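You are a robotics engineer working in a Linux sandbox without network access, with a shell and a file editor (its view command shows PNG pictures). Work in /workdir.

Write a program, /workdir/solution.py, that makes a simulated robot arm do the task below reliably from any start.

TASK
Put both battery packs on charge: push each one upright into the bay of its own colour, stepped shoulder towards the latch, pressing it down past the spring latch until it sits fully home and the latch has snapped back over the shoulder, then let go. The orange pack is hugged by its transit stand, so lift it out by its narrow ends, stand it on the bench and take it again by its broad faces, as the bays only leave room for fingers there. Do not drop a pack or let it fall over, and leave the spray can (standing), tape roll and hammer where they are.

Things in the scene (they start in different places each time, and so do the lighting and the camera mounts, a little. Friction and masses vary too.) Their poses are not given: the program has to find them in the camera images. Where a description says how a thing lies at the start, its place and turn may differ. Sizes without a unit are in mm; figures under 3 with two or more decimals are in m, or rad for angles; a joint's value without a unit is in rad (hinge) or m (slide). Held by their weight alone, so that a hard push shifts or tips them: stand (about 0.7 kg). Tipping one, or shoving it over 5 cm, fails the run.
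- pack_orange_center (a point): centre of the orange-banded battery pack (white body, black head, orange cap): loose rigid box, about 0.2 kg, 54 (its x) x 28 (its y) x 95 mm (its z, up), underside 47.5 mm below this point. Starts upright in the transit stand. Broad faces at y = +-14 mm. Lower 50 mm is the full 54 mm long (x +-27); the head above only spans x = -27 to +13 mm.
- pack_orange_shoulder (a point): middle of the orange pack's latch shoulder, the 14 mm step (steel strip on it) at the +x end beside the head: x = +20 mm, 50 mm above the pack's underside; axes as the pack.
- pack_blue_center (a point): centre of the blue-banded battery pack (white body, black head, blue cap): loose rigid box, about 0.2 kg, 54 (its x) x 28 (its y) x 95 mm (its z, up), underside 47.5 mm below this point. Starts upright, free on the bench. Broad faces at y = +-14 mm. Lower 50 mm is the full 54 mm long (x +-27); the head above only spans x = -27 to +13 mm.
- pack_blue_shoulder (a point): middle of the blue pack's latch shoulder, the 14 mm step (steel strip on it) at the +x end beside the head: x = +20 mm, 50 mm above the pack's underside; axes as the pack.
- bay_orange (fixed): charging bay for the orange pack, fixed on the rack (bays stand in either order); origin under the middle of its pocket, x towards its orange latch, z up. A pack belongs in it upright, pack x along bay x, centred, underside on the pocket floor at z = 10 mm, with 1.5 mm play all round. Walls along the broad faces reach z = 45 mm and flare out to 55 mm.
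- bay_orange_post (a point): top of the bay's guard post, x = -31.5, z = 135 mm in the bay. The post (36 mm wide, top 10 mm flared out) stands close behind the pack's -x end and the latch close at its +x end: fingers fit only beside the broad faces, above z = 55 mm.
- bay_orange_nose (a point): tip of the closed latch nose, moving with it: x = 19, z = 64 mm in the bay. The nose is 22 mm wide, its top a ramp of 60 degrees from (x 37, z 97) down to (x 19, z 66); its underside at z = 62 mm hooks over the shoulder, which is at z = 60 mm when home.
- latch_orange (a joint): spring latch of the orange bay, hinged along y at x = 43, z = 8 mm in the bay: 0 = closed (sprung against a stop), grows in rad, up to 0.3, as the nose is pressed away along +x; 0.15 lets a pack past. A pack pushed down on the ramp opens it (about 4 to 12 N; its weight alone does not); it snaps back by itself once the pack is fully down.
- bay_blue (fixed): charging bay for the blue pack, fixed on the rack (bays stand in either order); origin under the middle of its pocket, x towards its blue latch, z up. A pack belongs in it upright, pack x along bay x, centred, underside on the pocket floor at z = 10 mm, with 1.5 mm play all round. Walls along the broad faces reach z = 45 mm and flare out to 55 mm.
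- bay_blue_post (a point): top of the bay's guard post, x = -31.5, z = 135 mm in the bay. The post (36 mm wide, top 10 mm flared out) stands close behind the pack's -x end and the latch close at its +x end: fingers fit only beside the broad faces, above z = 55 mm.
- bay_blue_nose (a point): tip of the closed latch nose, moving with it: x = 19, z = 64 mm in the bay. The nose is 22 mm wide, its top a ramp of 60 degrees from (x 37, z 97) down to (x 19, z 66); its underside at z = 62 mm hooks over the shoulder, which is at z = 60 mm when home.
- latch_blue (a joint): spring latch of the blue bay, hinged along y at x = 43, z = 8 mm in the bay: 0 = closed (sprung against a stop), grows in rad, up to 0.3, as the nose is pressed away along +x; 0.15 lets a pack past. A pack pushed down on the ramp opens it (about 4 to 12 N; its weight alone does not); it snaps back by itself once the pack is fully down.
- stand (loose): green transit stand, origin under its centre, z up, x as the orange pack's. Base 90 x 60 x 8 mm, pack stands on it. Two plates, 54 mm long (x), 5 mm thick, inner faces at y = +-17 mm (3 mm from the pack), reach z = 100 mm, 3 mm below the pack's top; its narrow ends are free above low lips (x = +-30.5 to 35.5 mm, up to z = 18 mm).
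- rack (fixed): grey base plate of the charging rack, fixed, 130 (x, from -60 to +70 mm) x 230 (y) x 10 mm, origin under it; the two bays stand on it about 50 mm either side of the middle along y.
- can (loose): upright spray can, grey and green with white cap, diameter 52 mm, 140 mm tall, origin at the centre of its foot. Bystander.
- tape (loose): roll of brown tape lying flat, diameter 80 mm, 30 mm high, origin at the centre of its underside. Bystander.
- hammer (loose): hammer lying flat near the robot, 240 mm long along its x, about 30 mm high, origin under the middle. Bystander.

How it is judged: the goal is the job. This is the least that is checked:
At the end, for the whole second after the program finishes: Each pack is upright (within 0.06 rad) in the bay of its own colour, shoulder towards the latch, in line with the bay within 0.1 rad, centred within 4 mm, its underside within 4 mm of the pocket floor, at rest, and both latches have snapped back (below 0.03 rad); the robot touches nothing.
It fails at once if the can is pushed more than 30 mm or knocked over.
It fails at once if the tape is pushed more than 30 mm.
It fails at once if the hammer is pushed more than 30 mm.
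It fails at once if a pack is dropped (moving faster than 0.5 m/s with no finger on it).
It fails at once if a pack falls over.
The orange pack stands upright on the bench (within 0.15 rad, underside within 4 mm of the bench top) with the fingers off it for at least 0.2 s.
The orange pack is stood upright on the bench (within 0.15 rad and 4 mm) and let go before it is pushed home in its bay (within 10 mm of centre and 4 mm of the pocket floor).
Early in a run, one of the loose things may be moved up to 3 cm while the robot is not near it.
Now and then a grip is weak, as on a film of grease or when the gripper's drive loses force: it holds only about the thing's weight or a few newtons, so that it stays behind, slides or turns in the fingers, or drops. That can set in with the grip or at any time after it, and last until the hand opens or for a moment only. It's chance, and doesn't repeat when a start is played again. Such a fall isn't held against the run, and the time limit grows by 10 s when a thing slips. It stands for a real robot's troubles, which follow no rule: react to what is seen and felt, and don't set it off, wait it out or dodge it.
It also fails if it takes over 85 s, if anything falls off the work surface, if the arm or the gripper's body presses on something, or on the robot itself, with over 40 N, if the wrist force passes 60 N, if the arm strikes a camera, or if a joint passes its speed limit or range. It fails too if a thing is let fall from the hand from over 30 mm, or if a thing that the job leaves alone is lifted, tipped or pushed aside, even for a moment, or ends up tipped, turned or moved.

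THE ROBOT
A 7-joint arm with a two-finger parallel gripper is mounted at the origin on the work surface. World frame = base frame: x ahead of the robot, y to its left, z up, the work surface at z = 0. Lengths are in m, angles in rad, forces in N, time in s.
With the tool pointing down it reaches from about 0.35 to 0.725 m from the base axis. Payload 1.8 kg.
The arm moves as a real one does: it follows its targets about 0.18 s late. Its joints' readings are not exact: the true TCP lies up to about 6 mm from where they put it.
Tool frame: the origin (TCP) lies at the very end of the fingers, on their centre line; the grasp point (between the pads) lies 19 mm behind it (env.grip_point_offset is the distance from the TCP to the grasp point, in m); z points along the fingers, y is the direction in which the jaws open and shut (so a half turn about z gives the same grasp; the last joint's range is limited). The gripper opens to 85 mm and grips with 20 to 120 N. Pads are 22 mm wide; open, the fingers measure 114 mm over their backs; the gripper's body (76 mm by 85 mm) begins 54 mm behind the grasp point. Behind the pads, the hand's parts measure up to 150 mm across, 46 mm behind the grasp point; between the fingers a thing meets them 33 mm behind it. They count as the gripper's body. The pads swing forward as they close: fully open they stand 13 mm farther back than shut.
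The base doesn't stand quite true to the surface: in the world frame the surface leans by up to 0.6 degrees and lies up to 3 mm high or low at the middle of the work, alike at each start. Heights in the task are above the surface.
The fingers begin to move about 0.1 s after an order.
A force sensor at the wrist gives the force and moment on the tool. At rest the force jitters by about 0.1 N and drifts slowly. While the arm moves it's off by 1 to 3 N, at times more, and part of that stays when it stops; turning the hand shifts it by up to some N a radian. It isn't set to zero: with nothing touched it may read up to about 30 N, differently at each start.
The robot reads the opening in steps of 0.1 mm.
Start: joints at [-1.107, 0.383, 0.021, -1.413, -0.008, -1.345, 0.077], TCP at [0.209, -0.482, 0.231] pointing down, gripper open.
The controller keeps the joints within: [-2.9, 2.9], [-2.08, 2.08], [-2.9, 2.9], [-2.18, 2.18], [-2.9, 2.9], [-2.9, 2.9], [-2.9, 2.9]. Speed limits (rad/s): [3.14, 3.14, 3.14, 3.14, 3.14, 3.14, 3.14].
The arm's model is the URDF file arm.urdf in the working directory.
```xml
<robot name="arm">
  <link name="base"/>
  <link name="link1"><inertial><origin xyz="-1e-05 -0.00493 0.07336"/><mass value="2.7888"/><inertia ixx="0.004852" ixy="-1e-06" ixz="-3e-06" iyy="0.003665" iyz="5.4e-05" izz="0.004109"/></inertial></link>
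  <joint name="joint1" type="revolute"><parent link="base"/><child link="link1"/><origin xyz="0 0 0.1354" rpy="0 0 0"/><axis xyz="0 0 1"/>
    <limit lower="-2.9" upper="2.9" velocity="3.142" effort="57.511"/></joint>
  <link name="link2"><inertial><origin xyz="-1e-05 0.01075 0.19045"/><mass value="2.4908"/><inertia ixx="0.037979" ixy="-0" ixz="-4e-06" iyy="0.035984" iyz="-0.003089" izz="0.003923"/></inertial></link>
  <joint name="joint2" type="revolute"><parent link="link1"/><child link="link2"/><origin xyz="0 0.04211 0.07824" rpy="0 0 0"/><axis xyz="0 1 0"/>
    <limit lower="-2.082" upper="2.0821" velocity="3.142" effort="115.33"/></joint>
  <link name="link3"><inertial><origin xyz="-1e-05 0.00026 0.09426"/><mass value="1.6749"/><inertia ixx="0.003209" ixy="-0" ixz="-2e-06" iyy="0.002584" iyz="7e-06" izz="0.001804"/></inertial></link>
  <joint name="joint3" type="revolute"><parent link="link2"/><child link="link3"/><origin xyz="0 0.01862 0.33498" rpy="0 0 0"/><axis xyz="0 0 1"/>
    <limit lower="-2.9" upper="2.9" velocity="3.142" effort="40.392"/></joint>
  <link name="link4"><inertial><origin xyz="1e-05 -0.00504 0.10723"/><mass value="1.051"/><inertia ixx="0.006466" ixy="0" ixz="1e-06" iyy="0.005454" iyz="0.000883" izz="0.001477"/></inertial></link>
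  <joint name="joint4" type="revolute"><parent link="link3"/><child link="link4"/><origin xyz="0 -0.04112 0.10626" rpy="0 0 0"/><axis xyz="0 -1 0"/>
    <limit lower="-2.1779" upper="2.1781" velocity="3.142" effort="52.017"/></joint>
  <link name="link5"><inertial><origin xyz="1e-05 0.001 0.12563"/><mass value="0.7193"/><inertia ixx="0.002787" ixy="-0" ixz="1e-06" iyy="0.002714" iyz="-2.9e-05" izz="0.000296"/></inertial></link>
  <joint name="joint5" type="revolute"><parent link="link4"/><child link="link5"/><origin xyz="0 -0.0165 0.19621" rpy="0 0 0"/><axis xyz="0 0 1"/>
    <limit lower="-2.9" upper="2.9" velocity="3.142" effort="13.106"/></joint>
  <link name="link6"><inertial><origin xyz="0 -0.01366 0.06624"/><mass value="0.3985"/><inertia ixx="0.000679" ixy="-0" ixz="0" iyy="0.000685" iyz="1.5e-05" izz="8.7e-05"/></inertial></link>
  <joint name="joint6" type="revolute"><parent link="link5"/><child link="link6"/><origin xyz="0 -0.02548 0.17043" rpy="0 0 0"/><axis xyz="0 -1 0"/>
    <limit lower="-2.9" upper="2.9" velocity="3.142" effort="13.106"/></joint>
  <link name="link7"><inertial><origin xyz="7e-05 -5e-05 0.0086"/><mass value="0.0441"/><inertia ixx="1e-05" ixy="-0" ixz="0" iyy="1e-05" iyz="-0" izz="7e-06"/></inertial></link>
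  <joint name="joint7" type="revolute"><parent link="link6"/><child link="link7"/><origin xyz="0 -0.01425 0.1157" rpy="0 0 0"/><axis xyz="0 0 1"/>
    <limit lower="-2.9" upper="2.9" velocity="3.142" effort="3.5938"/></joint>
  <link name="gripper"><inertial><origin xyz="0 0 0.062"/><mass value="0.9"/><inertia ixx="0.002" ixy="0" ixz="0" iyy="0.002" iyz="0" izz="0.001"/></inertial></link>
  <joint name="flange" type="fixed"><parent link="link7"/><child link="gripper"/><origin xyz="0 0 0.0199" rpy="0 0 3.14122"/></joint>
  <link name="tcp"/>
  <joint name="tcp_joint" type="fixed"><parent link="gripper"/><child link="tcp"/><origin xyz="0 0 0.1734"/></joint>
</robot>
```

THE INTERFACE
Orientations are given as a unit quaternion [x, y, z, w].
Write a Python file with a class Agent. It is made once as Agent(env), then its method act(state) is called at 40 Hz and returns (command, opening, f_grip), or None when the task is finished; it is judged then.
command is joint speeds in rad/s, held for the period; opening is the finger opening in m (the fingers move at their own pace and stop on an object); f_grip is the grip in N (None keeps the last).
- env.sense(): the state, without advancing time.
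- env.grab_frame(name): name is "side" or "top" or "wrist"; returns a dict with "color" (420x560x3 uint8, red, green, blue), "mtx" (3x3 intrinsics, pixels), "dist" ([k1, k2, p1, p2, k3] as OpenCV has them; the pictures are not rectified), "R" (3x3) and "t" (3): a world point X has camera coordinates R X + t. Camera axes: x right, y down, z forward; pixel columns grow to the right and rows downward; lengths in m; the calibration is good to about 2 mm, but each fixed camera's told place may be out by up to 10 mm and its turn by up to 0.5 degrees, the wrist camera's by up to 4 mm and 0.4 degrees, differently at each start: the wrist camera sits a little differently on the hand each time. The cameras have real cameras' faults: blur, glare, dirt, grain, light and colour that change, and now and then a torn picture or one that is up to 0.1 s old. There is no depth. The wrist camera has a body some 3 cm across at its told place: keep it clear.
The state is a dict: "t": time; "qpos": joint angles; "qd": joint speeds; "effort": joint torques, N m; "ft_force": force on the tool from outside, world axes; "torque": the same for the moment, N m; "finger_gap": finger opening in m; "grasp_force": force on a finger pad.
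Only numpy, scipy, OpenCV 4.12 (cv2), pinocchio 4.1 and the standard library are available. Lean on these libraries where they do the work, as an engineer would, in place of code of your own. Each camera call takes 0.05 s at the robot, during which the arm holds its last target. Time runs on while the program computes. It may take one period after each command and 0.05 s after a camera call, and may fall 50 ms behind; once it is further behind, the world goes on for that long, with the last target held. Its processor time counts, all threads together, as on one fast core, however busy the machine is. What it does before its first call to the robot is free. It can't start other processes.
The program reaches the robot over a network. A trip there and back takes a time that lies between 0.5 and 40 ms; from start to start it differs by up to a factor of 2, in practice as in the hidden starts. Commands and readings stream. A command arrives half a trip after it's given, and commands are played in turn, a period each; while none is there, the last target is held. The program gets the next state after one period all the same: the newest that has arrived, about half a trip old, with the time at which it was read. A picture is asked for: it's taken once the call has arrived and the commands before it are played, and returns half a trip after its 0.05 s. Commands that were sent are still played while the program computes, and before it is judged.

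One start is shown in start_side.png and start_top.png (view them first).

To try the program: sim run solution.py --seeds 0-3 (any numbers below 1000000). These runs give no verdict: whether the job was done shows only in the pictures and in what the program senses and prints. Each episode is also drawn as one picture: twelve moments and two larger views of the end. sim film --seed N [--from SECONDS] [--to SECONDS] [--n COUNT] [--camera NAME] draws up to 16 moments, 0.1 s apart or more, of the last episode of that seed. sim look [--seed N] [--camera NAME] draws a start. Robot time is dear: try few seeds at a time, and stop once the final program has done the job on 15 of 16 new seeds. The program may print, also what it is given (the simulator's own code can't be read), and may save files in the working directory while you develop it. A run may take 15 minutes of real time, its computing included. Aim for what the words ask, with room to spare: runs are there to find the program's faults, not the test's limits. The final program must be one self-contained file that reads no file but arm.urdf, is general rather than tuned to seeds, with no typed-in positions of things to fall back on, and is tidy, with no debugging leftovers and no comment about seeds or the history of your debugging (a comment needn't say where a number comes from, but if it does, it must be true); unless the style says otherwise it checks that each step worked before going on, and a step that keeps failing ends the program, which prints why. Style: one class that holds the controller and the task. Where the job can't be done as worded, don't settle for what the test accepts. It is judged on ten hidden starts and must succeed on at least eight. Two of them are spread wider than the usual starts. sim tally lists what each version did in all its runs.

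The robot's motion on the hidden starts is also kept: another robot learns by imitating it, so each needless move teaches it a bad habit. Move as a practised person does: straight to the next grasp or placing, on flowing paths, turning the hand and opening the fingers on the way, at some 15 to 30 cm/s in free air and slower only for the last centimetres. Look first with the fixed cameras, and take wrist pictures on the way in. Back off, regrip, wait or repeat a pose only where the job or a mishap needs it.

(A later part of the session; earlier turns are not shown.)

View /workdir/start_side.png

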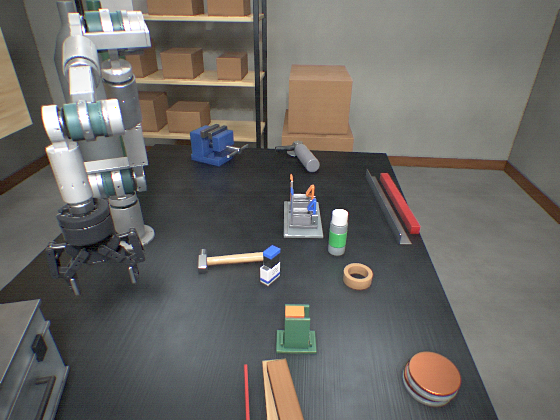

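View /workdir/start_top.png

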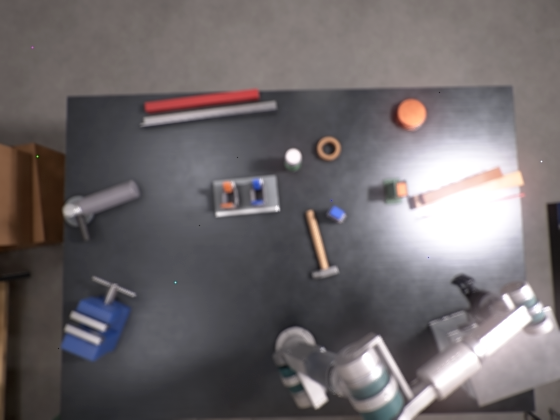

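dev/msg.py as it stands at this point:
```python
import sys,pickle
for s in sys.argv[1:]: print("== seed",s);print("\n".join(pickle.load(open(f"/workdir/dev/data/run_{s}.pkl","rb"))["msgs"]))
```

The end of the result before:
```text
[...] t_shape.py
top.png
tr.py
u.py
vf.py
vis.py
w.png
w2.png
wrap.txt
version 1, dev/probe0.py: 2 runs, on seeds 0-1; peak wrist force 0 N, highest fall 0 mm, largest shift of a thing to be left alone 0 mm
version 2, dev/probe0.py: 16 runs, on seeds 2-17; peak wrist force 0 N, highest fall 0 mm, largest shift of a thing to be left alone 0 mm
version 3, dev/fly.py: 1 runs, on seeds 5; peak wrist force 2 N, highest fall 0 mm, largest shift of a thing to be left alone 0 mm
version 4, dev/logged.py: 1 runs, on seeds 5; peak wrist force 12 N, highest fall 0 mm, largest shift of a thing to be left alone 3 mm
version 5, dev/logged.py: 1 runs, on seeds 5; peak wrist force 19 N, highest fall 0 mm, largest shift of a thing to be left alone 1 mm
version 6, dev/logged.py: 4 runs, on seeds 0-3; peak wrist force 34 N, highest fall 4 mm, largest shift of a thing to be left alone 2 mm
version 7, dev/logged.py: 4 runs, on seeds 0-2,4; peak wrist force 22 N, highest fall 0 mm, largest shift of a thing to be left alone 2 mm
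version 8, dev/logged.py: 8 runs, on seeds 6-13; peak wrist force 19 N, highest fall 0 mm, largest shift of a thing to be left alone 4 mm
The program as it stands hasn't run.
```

```bash
cd /workdir && sed -n 286,302p solution.py; echo ......; sed -n 753,840p solution.py; cat dev/u.py; python3 dev/msg.py 9 12
```

View /workdir/start_side.png

View /workdir/start_top.png

```text
            slope[slope == 0] = 1e-9
            reach = np.float32(model["planes"][..., 3] - normals @ eye[:3, 3])[..., None] / slope
            entries = np.where(slope < 0, reach, 0)
            enter = entries.max(1)
            enter[enter >= np.where(slope > 0, reach, np.inf).min(1)] = np.inf
            hit = np.flatnonzero(enter.min(0) < depth)
            prism = enter[:, hit].argmin(0)
            depth[hit], paint[hit] = enter[prism, hit], model["paint"][prism]
            face[hit] = model["faces"][prism, entries[prism, :, hit].argmax(1)]
        return depth, paint, face

    @staticmethod
    def sample(image, pixels):
        return cv2.remap(image, np.float32(pixels), None, cv2.INTER_LINEAR, borderMode=cv2.BORDER_REPLICATE)

    @staticmethod
    def tone(rgb, floor=20.0, brightness=0.25):
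......
    def halt(self):
        """Stops the reference. If it leads the hand downwards it is taken back, to relieve a contact."""
        self.ref[2] = max(self.ref[2], self.hand[2, 3])
        self.goal, self.speed, self.z_speed = self.ref.copy(), np.zeros(6), 0.1

    def force(self):
        return np.mean(self.forces[-2:], axis=0) - self.tare

    def zero_force(self):
        self.tare = np.mean(self.forces, axis=0)

    def off_goal(self):
        """How far the hand is from its goal across the bench, counting its turn at 4 cm radius."""
        return norm(self.goal[:2] - self.hand[:2, 3]) + 0.04 * abs(wrap(self.goal[3] - heading(self.hand)))

    def breathe(self):
        """Lets a period pass if this one's time for computing is used up."""
        if time.process_time() - self.period_start > 0.012:
            yield

    def wait(self, done, what, timeout=6.0, max_force=30.0, firm=False):
        """Lets periods pass until done(), watching the grip and the wrist force."""
        deadline = self.state["t"] + timeout
        while not done():
            if self.held is not None and self.state["finger_gap"] < self.held_width - 6 * MM:
                self.held = None
                raise RuntimeError(f"the pack slipped out while {what}")
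            if firm and self.state["t"] > self.firm_at + 0.2:
                raise RuntimeError(f"the grip went weak while {what}")
            if norm(self.force()) > max_force:
                raise RuntimeError(f"the hand met something while {what}")
            if self.state["t"] > deadline:
                raise RuntimeError(f"time ran out while {what}")
            yield

    def pause(self, seconds):
        end = self.state["t"] + seconds
        yield from self.wait(lambda: self.state["t"] >= end, "pausing", max_force=np.inf)

    def let_go(self, opening):
        self.packs[self.held_colour] = self.hand @ self.held
        self.opening, self.held = opening, None
        yield from self.wait(lambda: self.state["finger_gap"] > self.held_width + 7 * MM, "letting go", 2.0, np.inf)

    # ---------------------------------------------------------------- taking a pack

    def approach(self, hover, visible, measure, what):
        """Travels to hover(), which wrist pictures taken on the way refine until two of them agree."""
        self.aim(hover())
        yield from self.wait(lambda: self.off_goal() < 0.03 or self.off_goal() < 0.14 and visible(), what, firm=True)
        last, misses = None, 0
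        for _ in range(7):
            near = self.off_goal() < 0.008
            if (yield from measure(self.picture("wrist"))) is None:
                misses += 1
                if misses == 4:
                    break
            else:
                self.aim(hover())
                if near and last is not None and (np.abs(self.goal - last)[:4] < [0.004, 0.004, 0.005, 0.06]).all():
                    yield from self.wait(lambda: norm(self.goal[:2] - self.ref[:2]) < 1.5 * MM, what)
                    return
                last = self.goal.copy()
            yield
            yield from self.wait(lambda: self.off_goal() < (0.04 if last is None and misses == 1 else 0.008), what)
        raise RuntimeError(f"there was no steady view while {what}")

    def grip_pose(self, colour, width):
        """The hand's pose on a pack's head. On the broad faces the camera looks at the shoulder."""
        pack = self.upright(self.packs[colour])
        if self.in_bay(colour, pack):
            return self.bay(colour) @ pose(-MM, 0, pack[2, 3] - self.rack[2, 3] + GRIP_HEIGHT) @ DOWN
        if width == BROAD:
            return pack @ pose(-MM, 0, GRIP_HEIGHT) @ DOWN
        grips = [pack @ pose(HEAD_X, 0, GRIP_HEIGHT, turn) @ DOWN for turn in (-np.pi / 2, np.pi / 2)]
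        return min(grips, key=lambda grip: abs(self.yaw_for(grip) - self.goal[3]))

    def room_for(self, colour, width):
        """The least distance between the other things and the fingers, links and body of the hand at a pack."""
        hand = self.grip_pose(colour, width)
        parts = (0.0, 0.014, width / 2 + 0.026), (0.042, 0.02, 0.07), (0.07, 0.038, 0.043)
        room = np.inf
        for centre, radius, top in self.obstacles(without=colour):
            offset = np.abs((centre - hand[:2, 3]) @ hand[:2, :2])
            room = min([room] + [norm(np.maximum(offset - half, 0)) - radius
                                 for rise, *half in parts if GRIP_HEIGHT + rise < top + 3 * MM])
        return room

import numpy as np, cv2, pickle
np.set_printoptions(precision=4,suppress=True,linewidth=160)
def load(n): return pickle.load(open(f'/workdir/dev/data/{n}.pkl','rb'))
def proj(f,X):
    X=np.asarray(X,float); sh=X.shape[:-1]
    p,_=cv2.projectPoints(X.reshape(-1,3),cv2.Rodrigues(f['R'])[0],f['t'],f['mtx'],np.asarray(f['dist'],float))
    return p.reshape(sh+(2,))
def ortho(f,z,xr=(0.25,0.85),yr=(-0.45,0.45),res=0.001):
    xs=np.arange(xr[1],xr[0],-res); ys=np.arange(yr[1],yr[0],-res)
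    X,Y=np.meshgrid(xs,ys,indexing='ij')
    p=proj(f,np.stack([X,Y,np.full_like(X,z)],-1)).astype(np.float32)
    return cv2.remap(f['color'],p[...,0],p[...,1],cv2.INTER_CUBIC)
def save(n,im): cv2.imwrite('/workdir/dev/'+n+'.png',np.ascontiguousarray(im[...,::-1]))
def grid(ims,n):
    ims=list(ims)
    while len(ims)%n: ims.append(np.zeros_like(ims[0]))
    return np.vstack([np.hstack(ims[i:i+n]) for i in range(0,len(ims),n)])
== seed 9
1.04 reaching for the orange pack
2.72   fit 3 stand q=0.87 [597.0, -260.8, 5.8, 0.3, 0.9, -12.1] give 0.0000 off 79.5 z 168
2.83   fit 3 stand q=0.44 [584.0, -258.9, 9.7, -0.7, -0.1, 167.2] give 0.0000 off 47.6 z 163
3.16   fit 4 stand q=0.85 [597.6, -260.9, 4.8, -0.1, 1.1, -12.7] give 0.0000 off 7.1 z 147
4.10 closing the fingers
4.45 standing the orange pack on the bench
5.85   fit 5 orange(hand) q=0.98 [-0.4, 6.3, -65.5, -0.8, 0.1, 89.9] give 0.0000 off 81.5 z 173
7.33 letting go
7.55 changing the grip on the orange pack
8.72   fit 6 orange q=0.96 [586.2, -40.3, -3.2, -0.2, 0.9, 9.9] give 0.0000 off 11.6 z 58
9.12 closing the fingers
9.47 carrying the orange pack to its bay
10.82   fit 7 orange(hand) q=0.89 [1.5, -0.0, -63.9, -0.0, 1.0, 0.0] give 0.0000 off 136.4 z 255
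10.94   fit 7 rack q=0.93 [609.2, 232.5, 8.0, -0.1, -0.1, 6.3] give 0.0009 off 104.2 z 256
11.47   fit 8 orange(hand) q=0.92 [1.6, 0.4, -63.4, -0.1, 1.2, -0.0] give 0.0000 off 6.4 z 250
11.58   fit 8 rack q=0.88 [609.4, 231.7, 7.4, -0.3, -0.0, 6.7] give 0.0006 off 4.0 z 243
11.58 pressing the orange pack home
14.78   fit 9 orange(hand) q=0.78 [-0.1, 0.4, -60.1, -0.2, 1.1, -0.2] give 0.0000 off 2.1 z 75
14.90   fit 9 orange(hand) q=0.80 [-2.6, 0.3, -72.1, -0.2, -1.0, -0.1] give 0.0000 off 2.2 z 74
14.90   fit 9 other q=0.66 [603.3, 284.7, 6.9, -0.3, -0.0, 6.8] give 0.0103 off 2.2 z 74
14.90 letting go
15.67 reaching for the blue pack
17.19   fit 12 blue q=0.72 [494.1, 47.3, -5.9, 0.1, -0.1, 140.1] give 0.0000 off 77.2 z 165
17.33   fit 12 blue q=0.73 [494.0, 47.3, -5.7, 0.2, -0.1, 140.2] give 0.0000 off 41.4 z 157
17.46   fit 12 blue q=0.73 [494.0, 47.3, -5.7, 0.2, -0.1, 140.2] give 0.0000 off 25.7 z 153
17.48   fit 12 blue q=0.73 [508.0, 35.2, -6.5, -0.1, 0.1, -39.9] give 0.0000 off 23.2 z 151
17.48   fit 12 blue q=0.77 [497.4, 44.0, -7.1, 0.0, -0.1, 139.9] give 0.0000 off 23.2 z 151
17.78   fit 13 blue q=0.96 [493.3, 48.7, -1.0, 0.2, -0.2, 140.2] give 0.0000 off 8.0 z 131
17.90   fit 13 blue q=0.63 [504.9, 39.6, -1.9, 0.0, -0.1, -40.3] give 0.0000 off 3.8 z 119
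17.93   fit 14 blue q=0.98 [493.4, 48.7, -1.9, 0.3, -0.3, 139.7] give 0.0000 off 6.8 z 117
18.97 closing the fingers
19.32 carrying the blue pack to its bay
20.87   fit 15 blue(hand) q=0.96 [-0.0, 0.1, -66.0, -0.0, -0.1, 0.0] give 0.0000 off 87.2 z 252
20.99   fit 15 rack q=0.86 [611.0, 233.3, 10.5, 1.3, -0.7, 5.7] give -0.0003 off 61.6 z 252
21.44   fit 16 blue(hand) q=0.95 [0.2, 0.4, -64.3, -0.1, 0.3, -0.0] give 0.0000 off 7.8 z 244
21.57   fit 16 rack q=0.95 [608.8, 231.7, 4.3, 0.5, -0.1, 6.8] give 0.0002 off 3.5 z 235
21.59   fit 17 blue(hand) q=0.96 [0.2, 0.4, -64.4, 0.0, 0.3, 0.1] give 0.0000 off 2.6 z 234
21.71   fit 17 rack q=0.97 [608.4, 231.8, 3.3, 0.3, -0.1, 6.7] give 0.0001 off 1.8 z 229
21.73 pressing the blue pack home
24.16   fit 18 blue(hand) q=0.94 [0.9, 0.6, -64.4, -0.1, -0.1, -0.0] give 0.0000 off 1.1 z 81
24.16   fit 18 other q=0.77 [614.0, 181.0, 3.1, 0.2, -0.1, 6.8] give 0.0052 off 1.1 z 81
24.16 letting go
24.48 leaving
25.20 mount [0.9, -2.0, 2.2, 0.0, 0.0, 0.0] half spacing 51.519
== seed 12
1.08 reaching for the orange pack
2.31   fit 3 stand q=0.92 [427.2, -259.0, 6.2, 0.7, 0.6, -1.9] give 0.0000 off 68.0 z 173
2.42   fit 3 stand q=0.76 [427.2, -259.1, 6.3, -0.6, -0.4, 178.0] give 0.0000 off 36.4 z 166
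2.67   fit 4 stand q=0.95 [427.3, -260.0, 6.8, 0.3, 0.9, -2.2] give 0.0000 off 5.9 z 156
3.67 closing the fingers
4.02 standing the orange pack on the bench
5.59   fit 5 orange(hand) q=0.96 [0.2, 6.4, -66.0, -0.3, 0.0, 89.8] give 0.0000 off 84.5 z 160
7.11 letting go
7.33 changing the grip on the orange pack
8.51   fit 6 orange q=0.91 [425.7, 10.5, -2.0, -0.2, 0.7, -10.4] give 0.0000 off 12.0 z 59
8.93 closing the fingers
9.28 carrying the orange pack to its bay
10.40   fit 7 orange(hand) q=0.91 [1.7, 0.0, -63.7, 0.0, 0.8, 0.1] give 0.0000 off 134.8 z 245
10.53   fit 7 rack q=0.94 [445.2, 318.2, 7.4, -0.5, 0.7, -8.8] give 0.0027 off 101.8 z 252
11.05   fit 8 orange(hand) q=0.92 [1.6, 0.2, -62.7, -0.0, 1.1, 0.2] give 0.0000 off 7.5 z 249
11.17   fit 8 rack q=0.84 [445.5, 318.8, 8.5, -0.4, 0.1, -10.6] give 0.0004 off 4.3 z 242
11.27 pressing the orange pack home
14.02   fit 9 orange(hand) q=0.81 [1.0, 0.2, -63.8, -0.0, 1.2, 0.2] give 0.0000 off 2.4 z 80
14.14   fit 9 orange(hand) q=0.81 [0.6, 0.9, -55.3, -0.1, 4.0, 0.2] give 0.0000 off 2.5 z 80
14.14   fit 9 other q=0.66 [437.1, 272.7, 8.7, -0.5, 0.2, -10.6] give 0.0606 off 2.5 z 80
14.14 letting go
14.95 reaching for the blue pack
16.00   fit 12 blue q=0.92 [614.4, 1.5, 0.8, -1.1, 0.5, -2.2] give 0.0000 off 134.8 z 163
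16.12   fit 12 blue q=0.81 [601.7, 2.0, 0.6, 1.0, 0.1, 178.0] give 0.0000 off 102.2 z 159
16.74   fit 13 blue q=0.69 [613.7, 1.9, -3.8, 0.1, 0.2, -1.5] give 0.0000 off 6.5 z 137
16.91   fit 13 blue q=0.65 [613.7, 1.9, -4.0, 0.1, 0.2, -1.5] give 0.0000 off 3.3 z 124
17.06   fit 13 blue q=0.65 [613.7, 1.9, -4.0, 0.1, 0.2, -1.5] give 0.0000 off 1.4 z 117
17.86 closing the fingers
18.21 carrying the blue pack to its bay
19.96   fit 14 blue(hand) q=0.88 [1.1, -0.0, -64.8, 0.0, 0.4, 0.0] give 0.0000 off 95.0 z 253
20.08   fit 14 rack q=1.00 [445.0, 319.9, 6.5, -0.0, -0.0, -10.5] give -0.0001 off 60.6 z 253
20.46   fit 15 blue(hand) q=0.96 [1.4, 0.2, -62.9, -0.1, 1.2, 0.0] give 0.0000 off 7.8 z 250
20.57   fit 15 rack q=0.93 [446.8, 318.7, 5.3, -0.4, -0.0, -9.2] give -0.0001 off 2.0 z 242
20.57 pressing the blue pack home
23.23   fit 16 blue(hand) q=0.92 [3.0, 0.4, -62.1, -0.1, 0.6, -0.1] give 0.0000 off 1.3 z 80
23.23   fit 16 other q=0.93 [454.3, 365.1, 5.1, -0.4, -0.0, -9.2] give 0.0087 off 1.3 z 80
23.23 letting go
23.54 leaving
24.29 mount [-0.5, 0.2, 3.3, 0.0, 0.0, 0.0] half spacing -47.088
```

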